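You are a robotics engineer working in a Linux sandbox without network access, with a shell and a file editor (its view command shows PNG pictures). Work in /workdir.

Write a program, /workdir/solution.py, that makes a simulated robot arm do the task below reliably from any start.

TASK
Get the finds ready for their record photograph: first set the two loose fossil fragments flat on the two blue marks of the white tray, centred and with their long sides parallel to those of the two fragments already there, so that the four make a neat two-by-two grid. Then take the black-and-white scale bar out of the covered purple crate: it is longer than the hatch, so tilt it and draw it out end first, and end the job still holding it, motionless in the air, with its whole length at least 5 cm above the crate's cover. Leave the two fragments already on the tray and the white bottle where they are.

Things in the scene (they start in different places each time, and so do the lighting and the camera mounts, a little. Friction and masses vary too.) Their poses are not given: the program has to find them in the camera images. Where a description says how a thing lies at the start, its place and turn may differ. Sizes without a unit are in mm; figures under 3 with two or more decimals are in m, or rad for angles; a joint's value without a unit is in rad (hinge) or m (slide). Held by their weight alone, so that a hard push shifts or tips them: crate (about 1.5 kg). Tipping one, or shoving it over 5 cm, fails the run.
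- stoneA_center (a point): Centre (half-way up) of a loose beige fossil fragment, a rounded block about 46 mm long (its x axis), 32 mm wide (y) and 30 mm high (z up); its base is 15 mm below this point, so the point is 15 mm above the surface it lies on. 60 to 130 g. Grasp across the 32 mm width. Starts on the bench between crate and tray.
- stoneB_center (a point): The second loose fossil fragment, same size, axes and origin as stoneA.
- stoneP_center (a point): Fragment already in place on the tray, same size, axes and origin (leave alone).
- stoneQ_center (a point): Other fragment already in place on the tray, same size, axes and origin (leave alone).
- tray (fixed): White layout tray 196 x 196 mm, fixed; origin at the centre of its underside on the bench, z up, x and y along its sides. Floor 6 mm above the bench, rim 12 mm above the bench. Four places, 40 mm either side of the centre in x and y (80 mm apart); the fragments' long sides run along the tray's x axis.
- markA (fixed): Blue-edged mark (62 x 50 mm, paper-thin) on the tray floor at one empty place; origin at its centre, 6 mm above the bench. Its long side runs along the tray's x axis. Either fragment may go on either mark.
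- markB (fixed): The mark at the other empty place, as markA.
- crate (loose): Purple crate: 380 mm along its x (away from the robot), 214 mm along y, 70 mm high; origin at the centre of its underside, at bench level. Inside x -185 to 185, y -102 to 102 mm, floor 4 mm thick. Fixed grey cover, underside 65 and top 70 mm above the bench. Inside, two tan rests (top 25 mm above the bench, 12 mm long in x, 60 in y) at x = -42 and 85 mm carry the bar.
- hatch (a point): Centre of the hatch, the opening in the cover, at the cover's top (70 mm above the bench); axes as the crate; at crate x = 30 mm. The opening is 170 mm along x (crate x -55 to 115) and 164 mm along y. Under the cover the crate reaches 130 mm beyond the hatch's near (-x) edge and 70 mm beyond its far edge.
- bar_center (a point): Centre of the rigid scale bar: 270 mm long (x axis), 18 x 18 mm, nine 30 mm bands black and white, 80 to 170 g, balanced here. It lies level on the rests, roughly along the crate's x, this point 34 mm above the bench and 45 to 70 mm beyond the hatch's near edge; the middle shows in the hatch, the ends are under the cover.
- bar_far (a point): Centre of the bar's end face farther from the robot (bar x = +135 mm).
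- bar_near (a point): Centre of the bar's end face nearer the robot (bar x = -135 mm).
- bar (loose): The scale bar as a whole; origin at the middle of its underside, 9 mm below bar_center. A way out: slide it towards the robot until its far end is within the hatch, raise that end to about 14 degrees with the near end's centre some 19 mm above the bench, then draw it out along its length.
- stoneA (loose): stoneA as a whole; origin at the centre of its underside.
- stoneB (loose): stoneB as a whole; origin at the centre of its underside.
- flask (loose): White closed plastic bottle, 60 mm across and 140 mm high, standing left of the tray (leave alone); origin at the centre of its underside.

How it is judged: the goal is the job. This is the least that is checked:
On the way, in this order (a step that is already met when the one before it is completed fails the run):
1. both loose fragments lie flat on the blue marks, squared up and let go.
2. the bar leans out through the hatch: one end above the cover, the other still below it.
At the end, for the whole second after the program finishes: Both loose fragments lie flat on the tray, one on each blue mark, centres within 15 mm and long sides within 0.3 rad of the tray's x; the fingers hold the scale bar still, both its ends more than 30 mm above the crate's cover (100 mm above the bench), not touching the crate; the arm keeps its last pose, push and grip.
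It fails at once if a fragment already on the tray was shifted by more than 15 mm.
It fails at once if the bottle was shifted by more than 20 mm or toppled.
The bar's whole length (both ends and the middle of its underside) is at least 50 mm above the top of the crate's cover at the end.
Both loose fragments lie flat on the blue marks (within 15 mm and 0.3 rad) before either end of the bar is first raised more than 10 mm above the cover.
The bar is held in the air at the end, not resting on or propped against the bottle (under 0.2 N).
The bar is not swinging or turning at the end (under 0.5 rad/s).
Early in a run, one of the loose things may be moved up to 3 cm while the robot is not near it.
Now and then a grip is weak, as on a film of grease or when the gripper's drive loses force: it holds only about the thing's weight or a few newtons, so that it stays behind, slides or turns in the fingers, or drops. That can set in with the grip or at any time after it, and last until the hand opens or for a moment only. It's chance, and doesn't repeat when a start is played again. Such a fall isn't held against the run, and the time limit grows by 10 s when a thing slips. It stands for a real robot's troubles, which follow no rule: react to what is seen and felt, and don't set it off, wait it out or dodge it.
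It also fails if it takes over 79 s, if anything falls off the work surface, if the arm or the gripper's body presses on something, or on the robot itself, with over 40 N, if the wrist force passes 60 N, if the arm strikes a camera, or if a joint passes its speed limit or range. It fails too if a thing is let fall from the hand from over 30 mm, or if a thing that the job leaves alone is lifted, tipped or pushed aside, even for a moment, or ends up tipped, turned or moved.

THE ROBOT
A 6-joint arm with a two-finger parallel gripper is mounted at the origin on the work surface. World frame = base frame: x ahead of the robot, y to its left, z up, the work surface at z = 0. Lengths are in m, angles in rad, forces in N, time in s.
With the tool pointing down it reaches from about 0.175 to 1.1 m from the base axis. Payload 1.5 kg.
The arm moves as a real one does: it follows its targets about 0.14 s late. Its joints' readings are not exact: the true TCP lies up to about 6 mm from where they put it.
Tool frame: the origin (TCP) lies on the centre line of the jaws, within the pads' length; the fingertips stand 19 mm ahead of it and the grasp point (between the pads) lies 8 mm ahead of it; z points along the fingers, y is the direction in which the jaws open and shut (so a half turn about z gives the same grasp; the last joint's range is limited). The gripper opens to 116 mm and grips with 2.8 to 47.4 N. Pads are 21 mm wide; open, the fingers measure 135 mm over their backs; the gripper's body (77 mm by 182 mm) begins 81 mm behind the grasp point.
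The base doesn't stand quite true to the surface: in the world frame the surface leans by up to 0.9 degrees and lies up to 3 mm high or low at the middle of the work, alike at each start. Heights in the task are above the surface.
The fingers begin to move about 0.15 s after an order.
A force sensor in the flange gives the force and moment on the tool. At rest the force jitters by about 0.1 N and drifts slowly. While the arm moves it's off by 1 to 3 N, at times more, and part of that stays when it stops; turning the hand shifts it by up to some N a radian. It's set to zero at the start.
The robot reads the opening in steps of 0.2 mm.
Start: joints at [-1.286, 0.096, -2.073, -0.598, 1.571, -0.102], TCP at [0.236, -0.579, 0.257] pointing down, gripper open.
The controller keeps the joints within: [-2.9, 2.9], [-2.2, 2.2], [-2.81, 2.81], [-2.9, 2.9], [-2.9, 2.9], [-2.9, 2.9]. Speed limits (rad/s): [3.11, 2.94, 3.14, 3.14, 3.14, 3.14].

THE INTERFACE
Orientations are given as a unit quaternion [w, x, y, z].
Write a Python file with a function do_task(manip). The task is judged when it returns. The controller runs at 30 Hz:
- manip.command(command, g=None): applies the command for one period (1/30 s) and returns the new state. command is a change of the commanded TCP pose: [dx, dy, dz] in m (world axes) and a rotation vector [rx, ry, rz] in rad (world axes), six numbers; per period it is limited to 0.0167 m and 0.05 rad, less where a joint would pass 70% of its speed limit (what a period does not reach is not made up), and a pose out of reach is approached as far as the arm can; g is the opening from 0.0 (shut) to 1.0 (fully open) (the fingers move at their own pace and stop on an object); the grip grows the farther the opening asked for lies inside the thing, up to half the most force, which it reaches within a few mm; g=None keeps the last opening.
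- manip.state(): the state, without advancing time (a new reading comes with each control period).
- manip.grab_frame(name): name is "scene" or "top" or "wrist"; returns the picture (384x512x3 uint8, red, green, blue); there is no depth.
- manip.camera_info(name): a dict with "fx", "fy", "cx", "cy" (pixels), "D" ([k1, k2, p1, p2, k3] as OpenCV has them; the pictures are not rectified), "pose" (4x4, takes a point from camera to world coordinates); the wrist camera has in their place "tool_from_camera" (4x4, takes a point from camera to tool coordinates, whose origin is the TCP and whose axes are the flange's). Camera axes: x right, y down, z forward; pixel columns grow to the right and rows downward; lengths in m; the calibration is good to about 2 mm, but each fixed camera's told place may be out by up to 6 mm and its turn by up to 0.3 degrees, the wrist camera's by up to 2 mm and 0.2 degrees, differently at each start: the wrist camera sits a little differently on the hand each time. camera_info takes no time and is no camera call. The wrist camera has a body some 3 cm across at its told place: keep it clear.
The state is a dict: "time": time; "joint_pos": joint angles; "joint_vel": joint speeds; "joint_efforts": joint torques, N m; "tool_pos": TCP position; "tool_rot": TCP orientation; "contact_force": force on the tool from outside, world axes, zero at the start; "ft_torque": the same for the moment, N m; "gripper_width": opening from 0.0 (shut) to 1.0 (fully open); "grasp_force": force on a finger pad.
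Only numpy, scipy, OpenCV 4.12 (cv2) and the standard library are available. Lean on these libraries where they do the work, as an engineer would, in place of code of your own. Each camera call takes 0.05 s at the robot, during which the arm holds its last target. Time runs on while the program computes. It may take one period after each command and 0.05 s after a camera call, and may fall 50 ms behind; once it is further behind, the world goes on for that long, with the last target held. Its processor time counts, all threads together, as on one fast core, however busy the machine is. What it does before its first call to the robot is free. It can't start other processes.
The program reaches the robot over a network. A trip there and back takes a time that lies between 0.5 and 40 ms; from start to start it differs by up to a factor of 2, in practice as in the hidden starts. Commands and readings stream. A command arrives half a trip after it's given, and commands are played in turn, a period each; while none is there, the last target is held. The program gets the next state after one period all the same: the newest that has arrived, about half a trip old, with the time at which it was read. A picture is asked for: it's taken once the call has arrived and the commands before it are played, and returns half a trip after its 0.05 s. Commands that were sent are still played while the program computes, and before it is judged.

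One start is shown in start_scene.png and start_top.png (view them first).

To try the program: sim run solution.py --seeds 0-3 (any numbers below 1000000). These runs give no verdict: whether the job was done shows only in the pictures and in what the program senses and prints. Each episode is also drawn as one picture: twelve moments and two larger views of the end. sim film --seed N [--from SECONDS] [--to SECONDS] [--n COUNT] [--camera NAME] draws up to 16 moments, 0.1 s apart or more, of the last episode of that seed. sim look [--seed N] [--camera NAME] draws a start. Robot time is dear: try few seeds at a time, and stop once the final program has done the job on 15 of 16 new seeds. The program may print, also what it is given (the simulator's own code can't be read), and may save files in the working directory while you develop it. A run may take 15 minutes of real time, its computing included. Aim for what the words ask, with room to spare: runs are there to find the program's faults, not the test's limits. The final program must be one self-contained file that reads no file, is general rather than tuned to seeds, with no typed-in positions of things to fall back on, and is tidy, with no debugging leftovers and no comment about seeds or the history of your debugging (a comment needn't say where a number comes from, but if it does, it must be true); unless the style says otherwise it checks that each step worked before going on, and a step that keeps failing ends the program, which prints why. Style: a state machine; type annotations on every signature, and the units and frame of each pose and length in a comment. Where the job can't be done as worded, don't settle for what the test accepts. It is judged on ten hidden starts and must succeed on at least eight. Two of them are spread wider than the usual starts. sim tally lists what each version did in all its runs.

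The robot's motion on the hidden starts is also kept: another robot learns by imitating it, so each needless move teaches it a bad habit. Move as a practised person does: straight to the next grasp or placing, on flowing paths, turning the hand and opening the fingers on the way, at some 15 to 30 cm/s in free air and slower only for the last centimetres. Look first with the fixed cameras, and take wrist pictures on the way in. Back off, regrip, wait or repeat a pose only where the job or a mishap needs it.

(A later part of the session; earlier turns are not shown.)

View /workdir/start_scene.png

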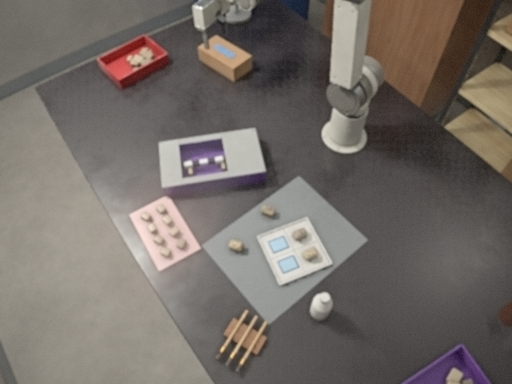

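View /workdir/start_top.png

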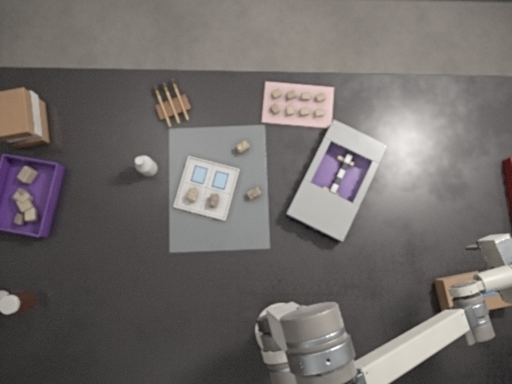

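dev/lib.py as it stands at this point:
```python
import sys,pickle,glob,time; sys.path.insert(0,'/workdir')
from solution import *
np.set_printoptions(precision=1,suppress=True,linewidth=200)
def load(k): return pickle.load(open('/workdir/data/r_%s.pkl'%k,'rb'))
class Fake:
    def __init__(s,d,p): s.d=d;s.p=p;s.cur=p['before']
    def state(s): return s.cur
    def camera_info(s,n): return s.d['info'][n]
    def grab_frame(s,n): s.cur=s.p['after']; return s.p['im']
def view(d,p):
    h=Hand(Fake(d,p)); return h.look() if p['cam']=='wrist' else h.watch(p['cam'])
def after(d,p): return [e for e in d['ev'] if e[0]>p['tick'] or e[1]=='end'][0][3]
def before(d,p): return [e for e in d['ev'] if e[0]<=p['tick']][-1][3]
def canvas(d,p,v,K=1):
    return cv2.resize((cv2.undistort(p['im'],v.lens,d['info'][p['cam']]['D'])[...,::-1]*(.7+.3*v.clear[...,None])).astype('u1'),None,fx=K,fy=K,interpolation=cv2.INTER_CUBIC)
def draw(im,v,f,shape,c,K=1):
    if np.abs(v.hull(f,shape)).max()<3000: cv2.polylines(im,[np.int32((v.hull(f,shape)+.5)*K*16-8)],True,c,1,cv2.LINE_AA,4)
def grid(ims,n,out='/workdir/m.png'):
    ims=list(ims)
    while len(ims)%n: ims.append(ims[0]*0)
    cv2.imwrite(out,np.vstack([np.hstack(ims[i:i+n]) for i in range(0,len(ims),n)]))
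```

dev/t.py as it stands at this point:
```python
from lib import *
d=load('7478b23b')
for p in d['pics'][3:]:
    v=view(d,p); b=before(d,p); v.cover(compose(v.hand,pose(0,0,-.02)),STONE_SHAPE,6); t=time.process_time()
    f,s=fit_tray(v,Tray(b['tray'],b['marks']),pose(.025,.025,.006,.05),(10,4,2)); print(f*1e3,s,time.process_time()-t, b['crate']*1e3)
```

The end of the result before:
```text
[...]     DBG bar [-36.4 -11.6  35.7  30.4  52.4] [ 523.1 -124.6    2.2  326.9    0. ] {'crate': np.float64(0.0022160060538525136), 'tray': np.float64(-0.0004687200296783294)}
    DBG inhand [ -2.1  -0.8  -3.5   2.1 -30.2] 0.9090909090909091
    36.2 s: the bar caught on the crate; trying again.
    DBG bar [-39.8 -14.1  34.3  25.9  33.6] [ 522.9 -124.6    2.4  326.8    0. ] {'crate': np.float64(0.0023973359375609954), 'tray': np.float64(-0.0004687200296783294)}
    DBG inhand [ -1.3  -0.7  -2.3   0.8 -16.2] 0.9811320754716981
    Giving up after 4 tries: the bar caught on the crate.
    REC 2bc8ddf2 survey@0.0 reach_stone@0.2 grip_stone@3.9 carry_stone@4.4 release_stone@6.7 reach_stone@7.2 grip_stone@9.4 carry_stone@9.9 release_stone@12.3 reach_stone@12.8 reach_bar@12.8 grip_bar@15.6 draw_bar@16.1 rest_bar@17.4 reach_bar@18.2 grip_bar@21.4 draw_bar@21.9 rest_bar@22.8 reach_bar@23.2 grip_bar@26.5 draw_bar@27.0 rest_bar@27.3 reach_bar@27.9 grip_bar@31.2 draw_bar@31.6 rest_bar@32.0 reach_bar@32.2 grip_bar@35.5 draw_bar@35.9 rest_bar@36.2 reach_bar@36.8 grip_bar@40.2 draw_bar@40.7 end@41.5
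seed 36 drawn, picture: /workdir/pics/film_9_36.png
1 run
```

```bash
cd /workdir; python3 - <<'E'
import sys; sys.path.insert(0,'dev')
from lib import *
d=load('2bc8ddf2')
ims=[]
for p in d['pics'][9:]:
    v=view(d,p); im=canvas(d,p,v); a=after(d,p)
    draw(im,v,a['crate'],rectangle((.17,.164),(.03,0),.065),(0,255,0))
    if p['tag']=='reach_bar': draw(im,v,a['bar'],rectangle((.27,.018),z=.009),(0,0,255))
    cv2.putText(im,'%s %.1f'%(p['tag'],p['before']['time']),(5,20),0,.6,(0,255,255)); ims.append(im)
grid(ims,4)
cr=d['ev'][-1][3]['crate']
for c,g,s in d['log']:
    t=s['time']
    if 15.6<t<18.4 or 21.5<t<23.3 or 26.6<t<28: print('%.2f'%t,relative(cr,pose_of(BENCH_FROM_BASE@tool_transform(s)@TOOL_FROM_HAND))*1e3,s['contact_force'],s['ft_torque']*100,'%.1f %.1f'%(s['gripper_width']*116,s['grasp_force']))
E
```

View /workdir/m.png

```text
15.63 [   9.7   -0.    52.3   34.7 -127.6] [0.4 1.9 0. ] [  5.2 -11.5  -1.6] 42.1 0.0
15.67 [   9.5    0.1   49.3   34.9 -127.9] [0.5 1.9 0.6] [  7.6 -10.3  -2.1] 42.1 0.0
15.70 [   9.3    0.2   46.5   35.  -128.3] [0.8 1.8 0.1] [  9.4 -10.1  -1.6] 42.1 0.0
15.73 [   9.     0.3   44.1   34.8 -128.8] [ 1.1  2.2 -0.3] [  7.3 -10.6  -1.7] 42.1 0.0
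15.77 [   8.7    0.3   41.9   34.5 -129.3] [ 0.7  2.  -0.1] [  8.2 -10.   -1.5] 42.1 0.0
15.80 [   8.4    0.2   40.1   34.2 -129.8] [0.8 2.4 0.2] [ 6.9 -9.9 -0.7] 41.5 0.0
15.83 [   8.2    0.2   38.7   33.9 -130.1] [ 0.5  2.5 -0.1] [  7.4 -10.7  -1.8] 39.2 0.0
15.87 [   8.     0.1   37.8   33.6 -130.3] [ 0.7  2.2 -0.3] [ 6.9 -9.7 -2.4] 35.7 0.0
15.90 [   7.8   -0.    37.1   33.3 -130.3] [ 0.9  2.2 -0.4] [  9.  -10.8  -2.5] 32.0 0.0
15.93 [   7.8   -0.2   36.8   33.1 -130.1] [ 1.2  2.4 -0.4] [ 5.5 -9.6 -3.6] 27.9 0.0
15.97 [   7.8   -0.3   36.7   32.9 -129.8] [ 0.9  2.2 -0.1] [  7.  -11.2  -2.5] 23.6 0.0
16.00 [   7.8   -0.5   36.6   32.8 -129.7] [ 0.7  2.8 -0.2] [13.4 -6.2 -3.3] 19.3 0.1
16.03 [   7.8   -0.6   36.7   32.7 -129.6] [ 0.8  2.1 -0.8] [  8.3 -11.2  -2. ] 18.0 23.7
16.07 [   7.8   -0.7   36.7   32.7 -129.6] [ 0.9  1.8 -1.4] [  7.  -12.4  -1.5] 18.0 23.7
16.10 [   7.8   -0.7   36.7   32.6 -129.5] [ 0.7  1.9 -0.8] [  6.7 -11.9  -1.8] 18.0 23.7
16.13 [   7.8   -0.8   36.7   32.5 -129.4] [ 1.   2.1 -0.5] [ 9.5 -6.5 -1.9] 18.0 23.7
16.17 [   7.8   -0.8   36.6   32.5 -129.3] [0.6 2.3 0. ] [10.2 -4.5 -2.7] 18.0 23.7
16.20 [   7.8   -0.8   36.6   32.5 -129.2] [0.5 2.4 0.7] [ 8.6 -0.6 -1.8] 18.0 23.7
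16.23 [   7.8   -0.9   36.7   32.5 -129.1] [ 0.7  2.1 -0.3] [  9.2 -12.5  -3.1] 18.0 10.0
16.27 [   7.8   -0.9   36.7   32.4 -129.1] [ 0.7  2.4 -0. ] [12.1 -9.6 -1.5] 18.0 3.5
16.30 [   7.8   -0.9   36.6   32.3 -129.1] [0.6 2.4 0. ] [ 11.2 -11.2  -0.7] 18.0 2.5
16.33 [   7.7   -0.9   36.6   32.7 -129.1] [1.  2.5 0.4] [  9.4 -14.3  -2.2] 18.0 2.3
16.37 [   7.5   -0.9   36.5   32.8 -129.4] [1.4 1.3 0.2] [  1.9 -16.7  -1.6] 18.0 2.3
16.40 [   7.1   -0.9   36.6   32.9 -129.5] [ 1.1  1.8 -0.5] [  7.3 -14.3  -1.4] 18.0 2.3
16.43 [   6.9   -0.9   37.2   32.9 -128.5] [ 0.8  1.6 -0.5] [  3.9 -13.1  -2.3] 18.0 2.2
16.47 [   6.8   -0.9   38.4   33.  -126.2] [ 0.5  2.  -0.6] [ 12.7 -11.3  -1.7] 18.0 2.2
16.50 [   6.4   -1.    40.    33.  -124.3] [ 1.1  2.1 -1.3] [ 11.3 -11.   -2.6] 18.0 2.2
16.53 [   5.8   -1.1   41.8   33.1 -122.7] [ 1.2  2.2 -1.5] [ 12.4 -11.4  -3.2] 18.0 2.2
16.57 [   4.9   -1.2   43.7   33.2 -120.9] [ 1.7  2.3 -0.8] [ 10.7 -11.1  -2.7] 18.0 2.2
16.60 [   3.8   -1.5   45.5   33.2 -119. ] [ 1.6  2.5 -0.5] [ 10.5 -13.2  -2.1] 18.0 2.2
16.63 [   2.4   -1.7   47.    33.3 -117.4] [ 2.   2.8 -0.1] [  9.8 -13.7  -1.7] 18.0 2.2
16.67 [   0.5   -1.9   48.1   33.2 -116.5] [1.7 2.8 0.1] [  9.7 -13.6  -1.8] 18.0 2.2
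16.70 [  -1.9   -1.9   48.7   33.1 -116.6] [ 2.1  2.2 -0.3] [  4.2 -16.3  -0.9] 18.0 2.2
16.73 [  -4.6   -1.8   49.    33.  -117.3] [ 1.7  2.6 -0.4] [  3.7 -16.3  -1.7] 18.0 2.2
16.77 [  -7.5   -1.6   48.9   32.8 -118.5] [ 1.2  2.9 -0.4] [  3.3 -15.   -2.8] 18.0 2.2
16.80 [ -10.6   -1.3   48.7   32.7 -120. ] [ 1.4  1.9 -0.2] [  4.9 -15.2  -1.8] 18.0 2.2
16.83 [ -13.2   -1.2   48.6   32.6 -120. ] [1.3 2.2 1.1] [ 10.2 -16.1  -2.9] 17.6 23.7
16.87 [ -15.9   -1.3   48.6   32.5 -119.7] [ 2.   1.9 -0.9] [  7.1 -14.4  -1.9] 17.6 23.7
16.90 [ -18.5   -1.4   48.6   32.4 -119.2] [ 1.2  1.9 -0.2] [  7.5 -14.   -2.6] 17.6 23.7
16.93 [ -21.1   -1.5   48.6   32.4 -118.5] [ 1.3  1.2 -0.7] [  6.  -11.5  -2.4] 17.6 23.7
16.97 [ -23.6   -1.6   48.6   32.5 -117.5] [ 1.   1.5 -0.8] [ 1.5 -7.8 -1.2] 17.6 23.7
17.00 [ -25.8   -1.6   48.7   32.5 -114.9] [ 1.2  1.3 -1.3] [ 6.5 -7.3 -2.8] 17.6 23.7
17.03 [ -27.7   -1.7   48.9   32.5 -110.5] [ 0.9  2.2 -1. ] [ 6.6 -9.6 -3.2] 17.6 23.7
17.07 [ -29.3   -1.9   49.2   32.6 -104.3] [ 1.2  1.8 -0.9] [ 6.1 -8.5 -1.6] 17.6 23.7
17.10 [-30.6  -2.   49.6  32.6 -96. ] [ 0.9  1.6 -1.4] [ 6.1 -7.7 -3. ] 17.6 23.7
17.13 [-31.6  -2.1  50.   32.6 -86.1] [ 0.8  1.6 -1.6] [ 5.5 -6.8 -2.4] 17.6 23.7
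17.17 [-32.4  -2.2  50.4  32.6 -74.6] [ 1.1  2.  -1.6] [ 4.6 -5.7 -3. ] 17.6 23.7
17.20 [-33.   -2.2  50.8  32.6 -61.7] [ 1.2  2.3 -1.6] [ 3.8 -5.7 -2.2] 17.6 23.7
17.23 [-33.5  -2.3  51.2  32.5 -47.7] [ 1.5  3.  -1.2] [ 4.1 -3.8 -2.7] 17.6 23.7
17.27 [-33.9  -2.3  51.6  32.4 -33. ] [ 1.2  2.1 -1.3] [ 3.6 -2.8 -1.8] 17.6 23.7
17.30 [-34.3  -2.2  52.   32.4 -17.6] [ 1.1  1.8 -1.5] [ 2.5 -1.6 -1.3] 17.6 23.7
17.39 [-35.7  -2.3  53.   31.2  19.7] [ 1.2  2.7 -2. ] [-0.1 11.7 -1.9] 17.6 23.7
17.43 [-37.1  -2.1  52.6  29.7  22.9] [ 0.3  1.8 -0.5] [-4.4  8.5 -2. ] 17.6 23.7
17.46 [-37.7  -1.8  52.2  29.2  22.2] [ 0.3  2.5 -2.1] [ 5.4 15.8 -1.1] 17.6 23.7
17.49 [-37.8  -1.9  52.2  29.2  21.7] [1.9 2.4 0.3] [ 4.9 -4.4 -2.9] 17.6 23.7
17.52 [-38.6  -1.9  51.8  29.2  17.7] [ 1.2  2.  -0.3] [ 1.5  1.1 -1.8] 17.6 23.7
17.56 [-39.4  -1.8  51.2  28.9  13. ] [ 0.6  1.9 -1.5] [ 0.   6.6 -1.5] 17.6 23.7
17.59 [-39.7  -1.9  51.   28.1   9.1] [ 1.   2.1 -1.5] [ 1.6  4.6 -1.1] 17.6 23.7
17.62 [-39.4  -2.2  51.   27.9   6. ] [ 1.   2.1 -0.9] [ 3.3  3.1 -1.7] 17.6 23.7
17.66 [-38.9  -2.5  51.2  27.9   3. ] [ 1.   2.2 -1. ] [ 1.7  2.3 -1.5] 17.6 23.7
17.69 [-38.2  -3.   51.6  28.1  -0.2] [ 1.1  2.1 -0.9] [ 2.3 -0.1 -1.7] 17.6 23.7
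17.73 [-37.4  -3.3  51.8  28.4  -4. ] [ 1.3  2.4 -1.2] [ 2.2 -0.8 -1.2] 17.6 23.7
17.76 [-36.6  -3.6  52.1  28.8  -8.3] [ 1.5  2.2 -1.1] [ 4.1 -0.  -2.4] 17.6 23.7
17.79 [-35.9  -3.9  52.3  29.3 -13.1] [ 1.3  2.  -0.2] [ 2.6 -0.1 -1.7] 17.6 23.7
17.82 [-35.2  -4.   52.2  29.9 -18.5] [ 1.6  2.2 -0.4] [ 3.6 -0.7 -1.5] 17.6 23.7
17.86 [-34.7  -4.   51.8  30.3 -24.7] [ 1.3  1.9 -1. ] [ 4.1 -2.9 -0.3] 17.6 23.7
17.89 [-34.4  -4.   51.   30.8 -31.5] [ 1.1  2.  -0.7] [ 4.  -4.4 -2.9] 17.6 23.7
17.93 [-34.2  -3.8  50.1  31.2 -38.8] [ 1.   2.1 -0.8] [ 4.6 -3.9 -1.7] 17.6 23.7
17.96 [-33.9  -3.7  49.1  31.4 -45.6] [0.1 3.4 8.3] [33.1 37.5 -4.8] 17.6 23.7
17.99 [-33.2  -4.   48.6  31.7 -50.9] [-2.5  4.3 14.5] [ 47.1 108.8 -11.4] 17.6 23.7
18.02 [-32.4  -4.3  48.5  33.  -54. ] [-1.6  2.1  9.2] [-12.1  89.8  -3.7] 17.6 23.7
18.06 [-31.9  -4.7  48.8  33.1 -53.7] [0.1 1.2 5.3] [-3.6 34.5 -2.7] 17.6 23.7
18.09 [-31.8  -4.6  48.8  33.1 -53.5] [0.5 0.4 4.6] [-34.   19.9   1. ] 17.6 23.7
18.12 [-31.6  -4.3  48.7  33.1 -52.5] [1.4 1.3 0.3] [-5.9 -6.7 -0.8] 18.1 0.1
18.16 [-31.3  -3.8  48.6  34.  -50.8] [ 0.8  2.3 -0.6] [ 5.5 -5.7 -0.9] 20.5 0.0
18.19 [-31.1  -3.6  48.6  34.8 -49.9] [ 0.6  2.  -0.7] [ 6.  -2.4 -1.7] 23.8 0.0
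18.23 [-30.9  -3.5  48.8  35.4 -48.9] [ 1.3  2.  -0. ] [ 3.1 -8.4 -1.8] 27.7 0.0
18.26 [-30.7  -3.4  49.1  35.9 -48.1] [ 0.7  2.  -0.4] [ 5.5 -5.3 -2.5] 31.8 0.0
18.29 [-30.5  -3.5  49.5  36.  -47.1] [ 0.9  2.  -0.6] [ 5.7 -5.7 -1.5] 36.1 0.0
18.32 [-30.6  -3.7  50.   35.7 -46.2] [ 1.3  2.2 -0.3] [ 4.1 -4.6 -1.3] 39.0 0.0
18.36 [-30.7  -3.9  50.7  35.3 -45.1] [ 1.   2.3 -0.5] [ 5.4 -5.1 -2.6] 40.5 0.0
18.39 [-30.8  -4.2  51.9  34.8 -43.5] [ 1.4  2.1 -0.2] [ 3.7 -6.  -1.4] 41.2 0.0
21.52 [ -11.5   -4.1   43.3   40.8 -101.4] [0.4 2.  0.1] [ 6.6 -9.1 -1.2] 42.1 0.0
21.56 [ -11.8   -4.2   41.9   40.3 -101.5] [1.  2.4 0.1] [ 5.5 -7.7 -1.6] 41.5 0.0
21.59 [ -12.1   -4.2   40.7   39.9 -101.6] [ 0.6  2.2 -0.2] [ 6.  -8.8 -1.3] 39.2 0.0
21.62 [ -12.3   -4.3   40.    39.6 -101.5] [ 0.8  1.9 -0.4] [ 6.1 -8.2 -2.5] 35.7 0.0
21.66 [ -12.4   -4.4   39.6   39.3 -101.3] [ 0.8  2.1 -0.2] [ 6.3 -8.  -2.4] 32.0 0.0
21.69 [ -12.4   -4.6   39.4   39.  -100.9] [1.  2.  0.1] [ 6.8 -8.1 -1.4] 27.9 0.0
21.73 [ -12.4   -4.7   39.4   38.8 -100.5] [1.1 1.9 0.2] [ 6.3 -7.2 -4.2] 23.6 0.0
21.76 [ -12.4   -4.8   39.4   38.7 -100. ] [0.8 2.6 0.4] [11.2 -7.9 -2.2] 19.3 0.0
21.79 [-12.4  -4.8  39.4  38.6 -99.8] [ 0.7  1.8 -0.2] [ 4.7 -8.8 -0.9] 17.8 23.7
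21.82 [-12.4  -4.9  39.4  38.5 -99.7] [ 1.   1.9 -0.1] [  6.7 -11.9  -2. ] 17.8 23.7
21.86 [-12.4  -4.9  39.4  38.4 -99.6] [ 1.   2.1 -0.1] [  8.4 -11.   -1.8] 17.8 23.7
21.89 [-12.4  -4.9  39.4  38.4 -99.6] [1.  1.7 0.2] [ 8.  -9.8 -1.8] 17.8 23.7
21.93 [-12.5  -4.9  39.4  38.3 -99.5] [ 1.1  2.  -0.1] [  7.7 -11.2  -1.4] 17.8 23.7
21.96 [-12.5  -5.   39.4  38.3 -99.5] [1.  1.5 1.3] [-1.3 -5.8  0.9] 17.8 23.7
21.99 [-12.5  -5.   39.4  38.3 -99.5] [1.3 1.8 0.9] [ 4.9 -8.7 -0.4] 18.0 9.4
22.02 [-12.5  -5.   39.5  38.3 -99.4] [0.7 1.9 0.9] [ 4.8 -9.5 -0.6] 18.0 7.3
22.06 [-12.5  -5.   39.4  38.3 -99.5] [1.3 1.8 0.7] [  3.7 -10.1  -2.2] 18.0 6.9
22.09 [-12.5  -5.   39.4  38.3 -99.5] [0.7 1.8 0.8] [ 3.4 -9.7 -0.9] 18.0 6.8
22.12 [-12.5  -4.9  39.4  38.3 -99.7] [1.8 1.8 1.5] [ -1.2 -17.7  -0.1] 18.0 6.8
22.16 [ -13.1   -4.5   39.2   38.3 -102.1] [1.2 2.5 0.4] [  5.4 -18.2  -0.8] 18.0 6.7
22.19 [ -14.2   -4.1   39.3   38.5 -106.3] [ 1.2  2.2 -0.7] [  6.  -11.4  -3.2] 18.0 6.7
22.23 [ -15.1   -3.8   39.9   38.6 -110.3] [ 1.   2.2 -0.9] [  6.1 -11.1  -2.3] 18.0 6.7
22.26 [ -15.7   -3.7   41.1   38.7 -112.5] [ 0.6  2.7 -1.2] [13.7 -8.6 -1.5] 18.0 6.7
22.29 [ -16.    -4.2   43.    38.3 -113.1] [ 1.   2.7 -1.3] [ 10.3 -11.6  -1.5] 18.0 6.7
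22.32 [ -16.4   -5.    45.    38.9 -112.7] [ 1.3  2.5 -1.5] [ 10.7 -13.4  -2.4] 18.0 6.7
22.36 [ -17.2   -5.7   46.8   39.2 -111.8] [ 1.8  2.3 -1.2] [  9.8 -16.5  -2.2] 18.0 6.7
22.39 [ -18.5   -6.3   48.2   39.3 -110.9] [ 2.   2.4 -0.7] [  6.9 -18.8  -0.6] 18.0 6.7
22.43 [ -20.6   -6.4   49.    39.4 -110.6] [ 2.   2.1 -0.5] [  7.2 -20.1  -2. ] 18.0 6.7
22.46 [ -23.3   -6.3   49.2   39.4 -111.3] [ 1.6  1.8 -0.1] [  7.7 -16.2  -2.8] 18.0 6.7
22.49 [ -26.3   -6.1   49.1   39.4 -111.7] [0.9 1.7 0.8] [  3.4 -11.3  -3. ] 18.0 6.7
22.52 [ -28.5   -5.8   49.1   39.3 -107.5] [ 1.4  2.2 -0.9] [  7.4 -10.1  -1.4] 18.0 6.7
22.56 [ -30.1   -5.7   49.3   39.  -100. ] [ 1.5  1.4 -0.4] [  6.9 -10.3  -2.2] 18.0 6.7
22.59 [-31.5  -5.7  49.5  38.8 -90.5] [ 1.8  2.5 -0.6] [  5.3 -11.   -2. ] 17.8 6.7
22.62 [-32.6  -5.7  49.8  38.6 -79.6] [ 1.5  2.9 -0.7] [ 6.8 -8.5 -2. ] 17.8 6.7
22.66 [-33.4  -5.6  50.   38.4 -67.4] [ 1.4  2.7 -1.5] [ 5.9 -5.2 -2.2] 17.6 23.8
22.69 [-34.1  -5.6  50.3  38.2 -54.1] [ 1.   1.9 -1.4] [ 4.5 -6.2 -1.5] 17.4 23.7
22.73 [-34.6  -5.5  50.6  38.1 -39.6] [ 1.2  2.5 -1.3] [ 4.4 -3.5 -1.2] 17.4 23.7
22.76 [-34.9  -5.5  51.   37.9 -24.4] [ 0.5  2.4 -1.5] [ 4.3 -3.4 -1.3] 17.4 23.7
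22.85 [-36.2  -5.6  51.9  36.7  13.2] [ 0.9  2.2 -0.6] [ 3.4 -2.  -2.8] 17.4 23.7
22.88 [-37.6  -5.6  51.6  35.1  16.5] [ 0.5  1.4 -0.8] [-6.   3.3 -2.4] 17.4 23.7
22.92 [-38.3  -5.3  51.1  34.6  15.7] [-0.   2.9 -1.9] [ 8.1 11.8 -1.6] 17.4 23.7
22.95 [-38.6  -5.4  51.   34.6  14. ] [ 1.8  2.4 -0.4] [ 4.6 -6.6 -1.9] 17.4 23.7
22.98 [-39.7  -5.4  50.5  34.6   8.9] [ 1.4  2.3 -0.1] [ 0.1 -1.6 -2.1] 17.4 23.7
23.02 [-40.2  -5.4  50.3  33.5   4.2] [1.6 2.6 3.6] [14.2 -8.2 -2.3] 17.4 23.7
23.05 [-40.2  -5.5  50.3  33.   -0.8] [1.3 2.5 1.1] [13.1  5.6 -2.8] 17.4 23.7
23.08 [-39.9  -5.7  50.5  33.5  -3.6] [ 1.6  2.6 -1.8] [ 6.4 -0.8 -3.4] 17.4 23.7
23.12 [-39.7  -5.9  50.8  33.6  -3.3] [ 1.5  1.5 -0.6] [-4.3 -7.5 -2.5] 17.4 23.7
23.15 [-39.7  -5.9  50.8  33.6  -3.3] [ 1.3  1.7 -1.5] [ 0.4 -2.1 -0.9] 17.4 23.7
23.18 [-39.5  -6.   50.9  33.6  -2.5] [ 0.6  2.  -1.9] [ 4.5  3.9 -2.2] 18.0 0.5
23.22 [-38.9  -6.5  51.5  33.6  -0.2] [1.4 2.4 0. ] [ 3.3 -2.5 -1.9] 20.3 0.0
23.25 [-38.3  -6.8  52.   33.5   2.7] [ 1.3  2.3 -0.1] [ 4.3 -3.7 -2.8] 23.6 0.0
23.28 [-37.8  -7.   52.4  34.1   4.5] [ 1.1  2.  -0.4] [ 2.5 -1.6 -1.8] 27.5 0.0
26.62 [-30.1  -6.4  45.2  37.3 -68.2] [1.4 2.  0.2] [ 5.9 -6.3 -0.9] 42.1 0.0
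26.66 [-30.4  -6.4  43.5  36.9 -68.3] [ 1.2  2.  -0.1] [ 6.1 -6.5 -2.4] 41.5 0.0
26.69 [-30.8  -6.4  42.1  36.4 -68.5] [1.3 2.5 0.1] [ 4.3 -4.7 -1.7] 39.2 0.0
26.73 [-31.   -6.5  41.1  36.1 -68.5] [1.1 2.2 0.1] [ 5.1 -5.8 -2.7] 35.7 0.0
26.76 [-31.2  -6.6  40.5  35.7 -68.3] [1.1 1.7 0.1] [ 5.5 -6.  -1.7] 32.0 0.0
26.79 [-31.3  -6.7  40.2  35.5 -68.1] [ 1.   2.  -0.1] [ 3.9 -5.5 -2. ] 27.9 0.0
26.82 [-31.3  -6.8  40.1  35.2 -67.7] [0.6 2.2 0.2] [ 5.4 -5.1 -2.6] 23.6 0.0
26.86 [-31.3  -6.9  40.1  35.  -67.2] [ 0.9  3.2 -0.1] [18.  -8.1 -2. ] 19.3 0.0
26.89 [-31.3  -7.   40.1  34.9 -67. ] [ 0.8  1.8 -0.8] [ 4.2 -7.2 -0.9] 17.8 23.7
26.93 [-31.3  -7.   40.1  34.7 -66.9] [ 0.8  2.1 -0.7] [ 6.  -8.8 -2. ] 17.8 23.7
26.96 [-31.4  -7.1  40.1  34.7 -66.8] [ 0.9  2.2 -0.4] [ 7.  -7.9 -2. ] 17.8 23.7
26.99 [-31.4  -7.1  40.1  34.6 -66.7] [ 0.8  2.  -0.5] [ 5.7 -7.3 -1.4] 17.8 23.7
27.02 [-31.4  -7.1  40.1  34.5 -66.7] [ 1.1  2.3 -0.5] [ 7.2 -7.6 -2. ] 17.8 23.7
27.06 [-31.5  -7.1  40.1  34.5 -66.7] [ 0.8  2.2 -0.4] [ 6.7 -7.5 -1.6] 17.8 23.7
27.09 [-31.5  -7.1  40.1  34.5 -66.7] [ 0.8  2.3 -0.5] [ 6.8 -8.7 -2.8] 17.8 23.7
27.12 [-31.5  -7.1  40.1  34.5 -66.7] [ 1.2  2.1 -0.2] [ 7.  -8.1 -2.6] 17.8 23.7
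27.16 [-31.5  -7.1  40.1  34.5 -66.7] [ 1.1  2.1 -0.4] [ 7.4 -5.9 -2.4] 17.8 23.7
27.19 [-31.6  -7.2  40.   34.6 -67.6] [2.5 3.  5.7] [ 20.3 -24.8  -2.6] 17.8 23.7
27.23 [-32.1  -7.2  40.   34.7 -69.9] [ 4.5  3.5 14. ] [ 31.3 -64.2  -1.3] 17.8 23.7
27.32 [-34.9  -6.9  40.1  32.5 -84.4] [1.4 1.7 1.6] [ 11.9 -45.4  -2.9] 17.8 23.7
27.35 [-35.2  -6.6  40.3  32.4 -85.9] [0.7 2.5 1.3] [ 15.8 -30.4  -4.8] 17.8 23.7
27.38 [-35.2  -6.6  40.3  32.4 -85.8] [1.2 2.4 0.2] [ 17.  -40.4  -5.1] 17.8 23.7
27.42 [-34.8  -6.8  40.6  32.4 -83.8] [ 0.8  2.1 -0.2] [ 10.4 -17.2  -1.4] 17.8 23.7
27.45 [-34.   -7.2  41.1  32.3 -80.5] [ 1.   1.9 -1.2] [ 4.9 -9.7 -2.6] 17.8 23.7
27.48 [-33.5  -7.5  41.3  32.8 -78.6] [ 1.3  1.8 -0.5] [  5.3 -12.6  -0.8] 17.8 23.7
27.52 [-33.5  -7.5  41.1  32.8 -78.7] [ 0.9  2.  -0.8] [ 5.3 -9.9 -1.6] 17.8 23.7
27.55 [-33.6  -7.4  40.9  32.8 -79.1] [ 1.3  2.3 -1.1] [ 12.1 -12.5  -2.2] 17.8 23.7
27.58 [-34.1  -7.7  40.6  33.  -81.2] [ 0.6  2.1 -0.4] [  8.6 -18.8  -0.6] 17.8 23.7
27.62 [-34.7  -7.9  40.2  32.  -85.3] [0.9 2.3 1.1] [ 19.3 -40.1  -0.7] 17.8 23.7
27.65 [-34.9  -8.   40.   31.2 -89.8] [-0.4  4.4 10.9] [58.8 12.4 -3.4] 17.8 23.7
27.68 [-34.8  -8.4  40.   31.1 -94.6] [0.  3.2 5.4] [28.3 -3.2  0.1] 17.8 23.7
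27.72 [-34.4  -8.6  40.1  31.5 -96.8] [1.1 3.  1.1] [ 21.2 -26.4  -1.2] 17.8 23.7
27.75 [-34.2  -8.8  40.2  31.5 -96.6] [1.4 2.7 1.1] [ 16.6 -43.1  -1.1] 17.8 23.7
27.78 [-34.3  -8.8  40.2  31.5 -96.7] [1.  2.  1.3] [ 11.6 -26.8   0.4] 17.8 23.7
27.82 [-34.2  -8.5  40.1  31.4 -96.2] [ 1.2  2.1 -0.6] [ 5.5 -8.4 -3.3] 18.3 0.0
27.85 [-34.   -8.4  40.2  31.7 -95.3] [ 1.3  1.8 -0.4] [ 5.9 -9.  -0.1] 20.7 0.0
27.88 [-33.7  -8.3  40.3  32.4 -93.9] [ 0.9  2.4 -0.6] [ 7.9 -6.8 -3. ] 24.1 0.0
27.92 [-33.2  -8.5  40.5  32.8 -92.1] [ 1.2  2.4 -0.5] [ 5.7 -8.4 -1. ] 27.9 0.0
27.95 [-32.9  -8.6  40.7  33.1 -90.8] [ 0.8  2.3 -0.4] [ 6.4 -8.5 -1.6] 32.0 0.0
27.98 [-32.7  -8.6  40.8  33.4 -90. ] [ 1.2  2.1 -0.3] [ 4.5 -9.3 -1.3] 36.2 0.0
```

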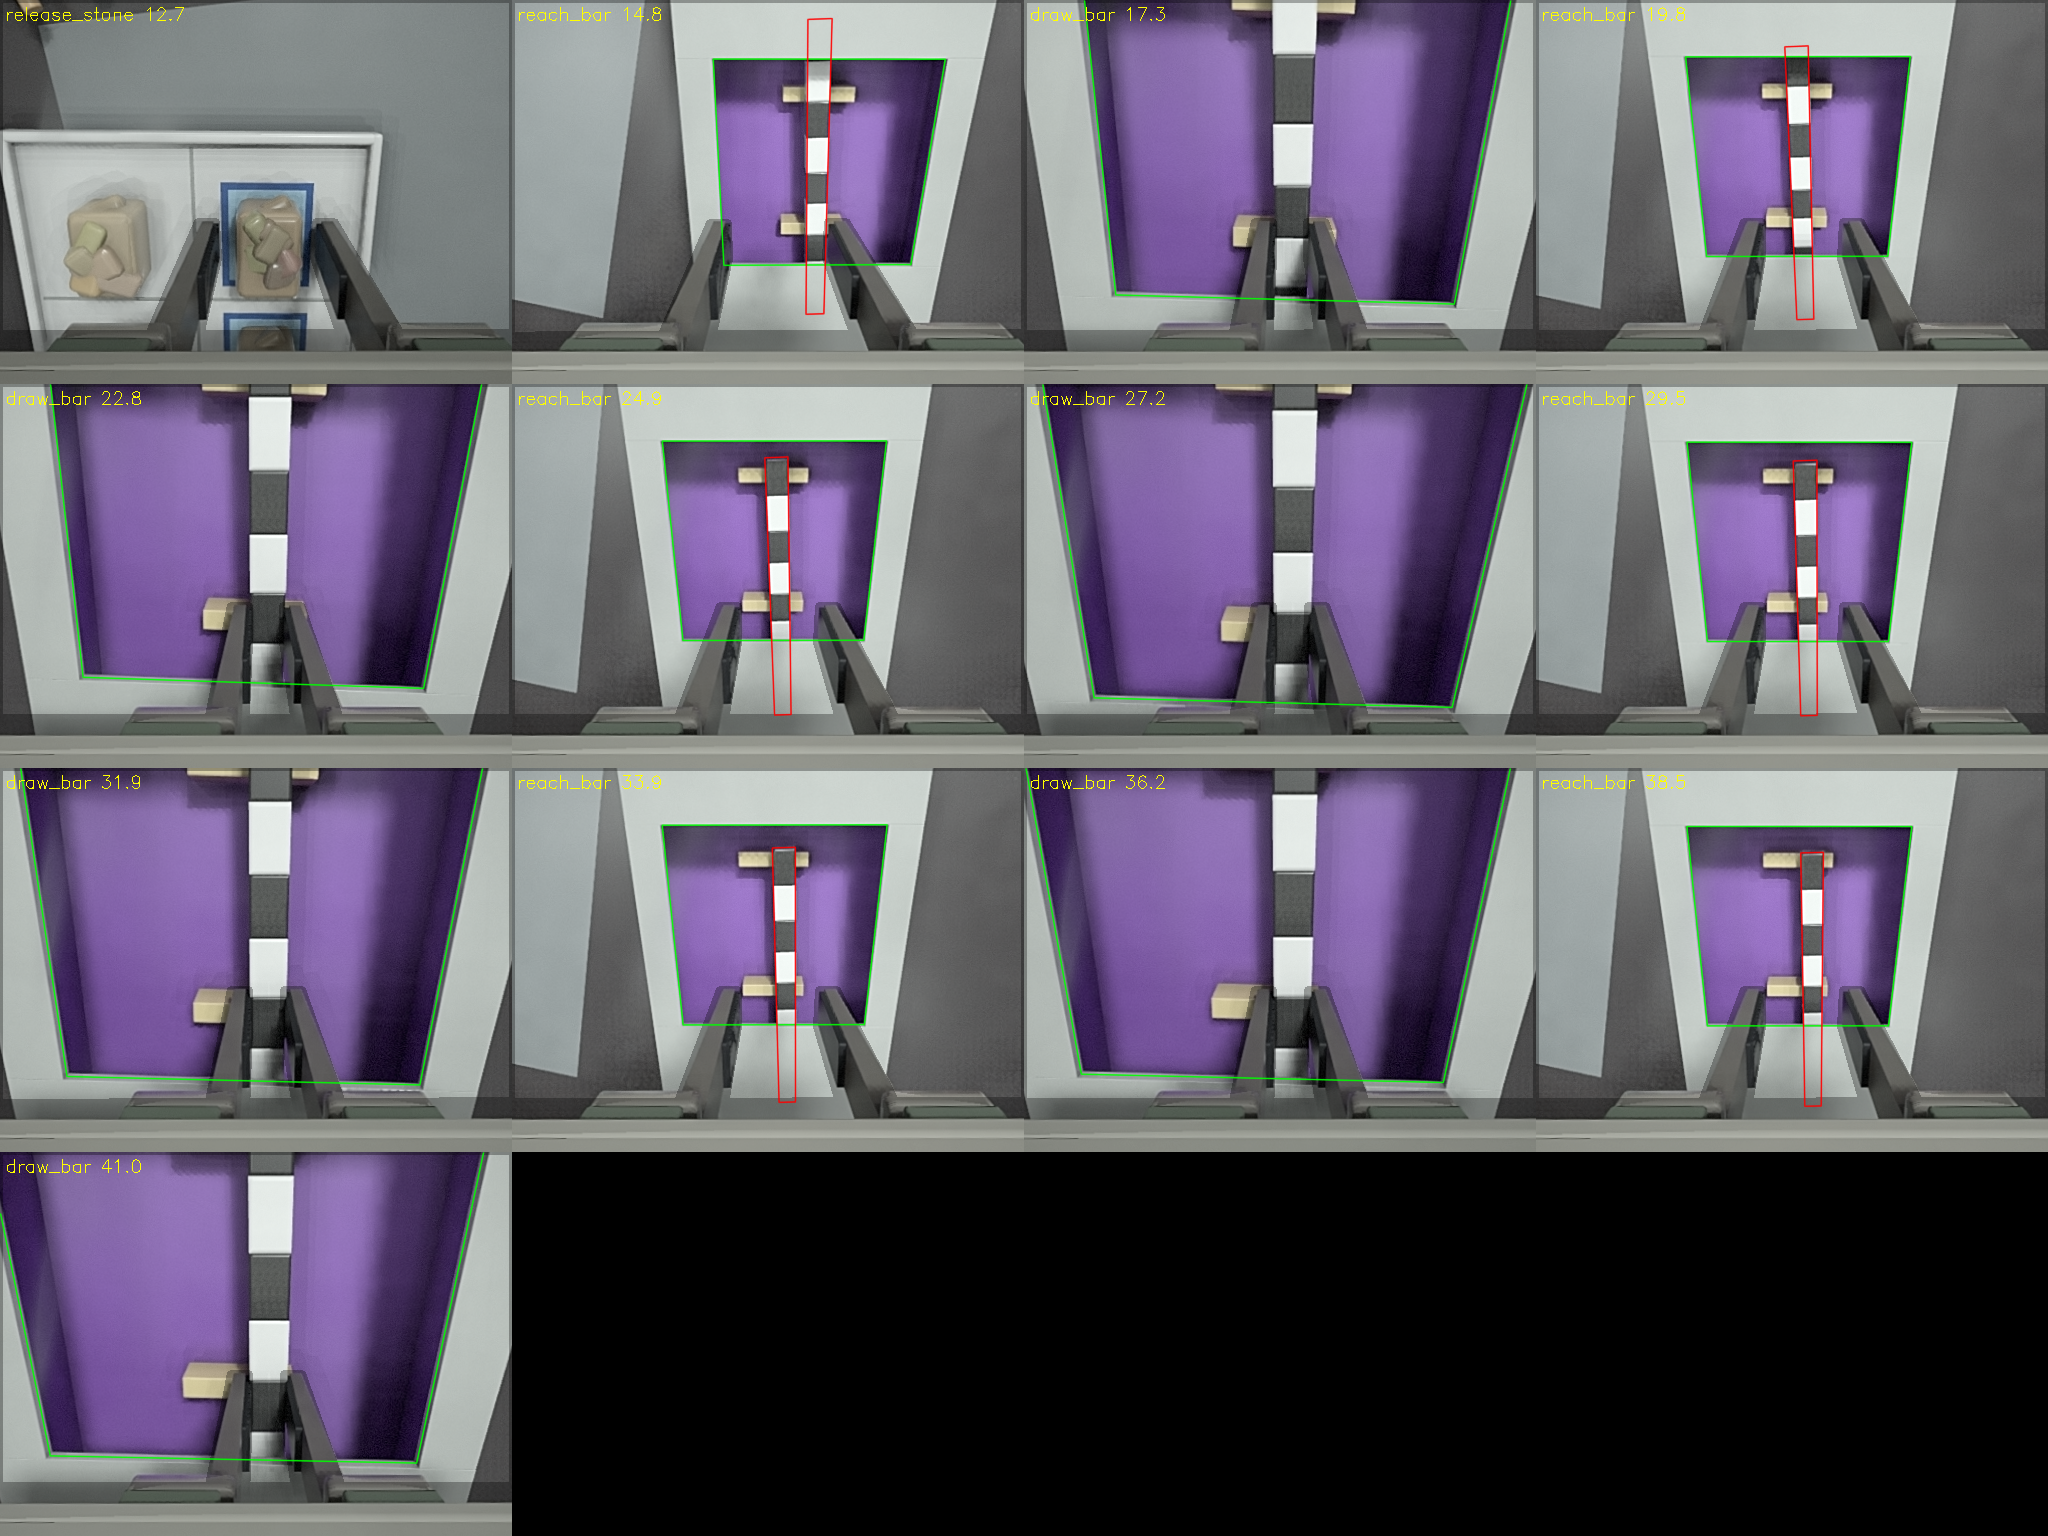

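```bash
cd /workdir; cat > dev/t.py <<'E'
from lib import *
ims=[]
for k in '7478b23b c63bb72d e100c000 6df487a2 2bc8ddf2'.split():
    d=load(k); p=d['pics'][1]; v=view(d,p); a=after(d,p); im=canvas(d,p,v)
    draw(im,v,a['crate'],rectangle((.17,.164),(.03,0),.065),(0,255,0)); ims.append(im)
    print(k,'glance',a['crate']*1e3,'later',d['ev'][-1][3]['crate']*1e3,'tray',d['ev'][-1][3]['tray']*1e3,'dt',p['after']['time']-p['before']['time'],fit_crate(v,d['ev'][1][3]['crate'],pose(.045,.045,.008,.1),(14,6,2))[1])
    for i,e in enumerate(d['ev']):
        if e[1]=='release_stone':
            g=d['ev'][i-1]; H=lambda t:pose_of(BENCH_FROM_BASE@tool_transform(d['log'][t-1][2])@TOOL_FROM_HAND)
            print('   pick',H(g[0])*1e3,'put',H(e[0])*1e3,'bench at pick by touch %.1f'%(1e3*(H(g[0])[2]-H(e[0])[2]+e[3]['tray'][2]+.006)),'width %.1f'%(d['log'][g[0]][2]['gripper_width']*116))
    print([round(p['after']['time']-p['before']['time'],3) for p in d['pics']])
grid(ims,3)
E
python3 dev/t.py
```

View /workdir/m.png

```text
7478b23b glance [ 534.8 -263.1    3.2  -12.2    0. ] later [ 532.4 -267.3    4.1  -13.5    0. ] tray [431.6 172.9   0.3  23.6   0. ] dt 0.05830000000000002 0.9555555555555556
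   pick [ 552.4  -23.7   23.2 -655.6    1.3] put [470.7 214.3  28.6  24.1   2. ] bench at pick by touch 1.0 width 32.1
   pick [  694.4   169.8    21.9 -1280.4     1.4] put [391.4 211.7  26.1  23.4   3. ] bench at pick by touch 2.2 width 32.3
[0.05, 0.058, 0.05, 0.05, 0.05, 0.058, 0.05, 0.05, 0.05, 0.058, 0.05, 0.05, 0.05, 0.058]
c63bb72d glance [ 452.8 -317.9    3.4 -381.2    0. ] later [ 452.1 -321.     2.  -385.5    0. ] tray [ 443.7  418.     0.8 -296.6    0. ] dt 0.05830000000000002 0.967741935483871
   pick [ 567.8   -1.5   23.2 -271.4    0.8] put [ 494.2  440.8   29.  1274.5    1.3] bench at pick by touch 1.4 width 45.8
   pick [ 544.6  147.8   22.2 1020.8    1.4] put [ 417.7  467.1   28.2 1273.4    2.4] bench at pick by touch 0.8 width 45.8
[0.05, 0.058, 0.05, 0.058, 0.05, 0.05, 0.058, 0.05, 0.058, 0.05, 0.058, 0.05, 0.05, 0.058]
e100c000 glance [ 521.2 -219.9   -3.7  157.3    0. ] later [ 520.7 -228.2    0.1  150.6    0. ] tray [585.1 197.   -0.2   2.4   0. ] dt 0.05830000000000002 0.9206349206349206
   pick [582.9 -47.6  16.4 110.2   1.3] put [623.8 241.3  23.    8.3   1.3] bench at pick by touch 1.6 width 32.0
   pick [ 402.7  151.9   19.5 1169.5    0.9] put [545.2 156.7  26.4   2.8   2.7] bench at pick by touch -1.1 width 32.0
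[0.05, 0.058, 0.05, 0.058, 0.05, 0.058, 0.05, 0.05, 0.058, 0.05, 0.058, 0.05, 0.05, 0.058]
6df487a2 glance [ 496.5 -304.8    2.6 -113.     0. ] later [ 494.5 -305.5    1.8 -112.4    0. ] tray [464.4 400.9   0.1 201.5   0. ] dt 0.05830000000000002 0.9538461538461539
   pick [593.3 -74.5  22.1 472.8   0.3] put [511.8 368.5  27.9 203.2   2.1] bench at pick by touch 0.1 width 32.0
   pick [711.   41.2  28.6 136.7   2.1] put [418.7 431.7  33.6 200.6   2.9] bench at pick by touch 1.2 width 31.8
[0.05, 0.058, 0.05, 0.05, 0.058, 0.05, 0.058, 0.05, 0.05, 0.058, 0.05, 0.05, 0.058, 0.05]
2bc8ddf2 glance [ 523.  -122.6   -0.   327.3    0. ] later [ 522.9 -124.6    2.4  326.8    0. ] tray [568.7 367.9  -0.5 -46.9   0. ] dt 0.05830000000000002 0.8974358974358975
   pick [ 466.8  132.7   20.1 -744.2    1.4] put [528.9 329.8  26.7 -52.9   2.1] bench at pick by touch 0.7 width 32.1
   pick [ 685.7  107.4   20.7 -787.5    1.7] put [608.2 325.4  26.5 -47.4   3.1] bench at pick by touch -0.2 width 32.0
[0.05, 0.058, 0.05, 0.058, 0.05, 0.058, 0.05, 0.058, 0.05, 0.058, 0.05, 0.058, 0.05, 0.058, 0.05, 0.058, 0.05, 0.058, 0.05, 0.058, 0.05, 0.05]
```

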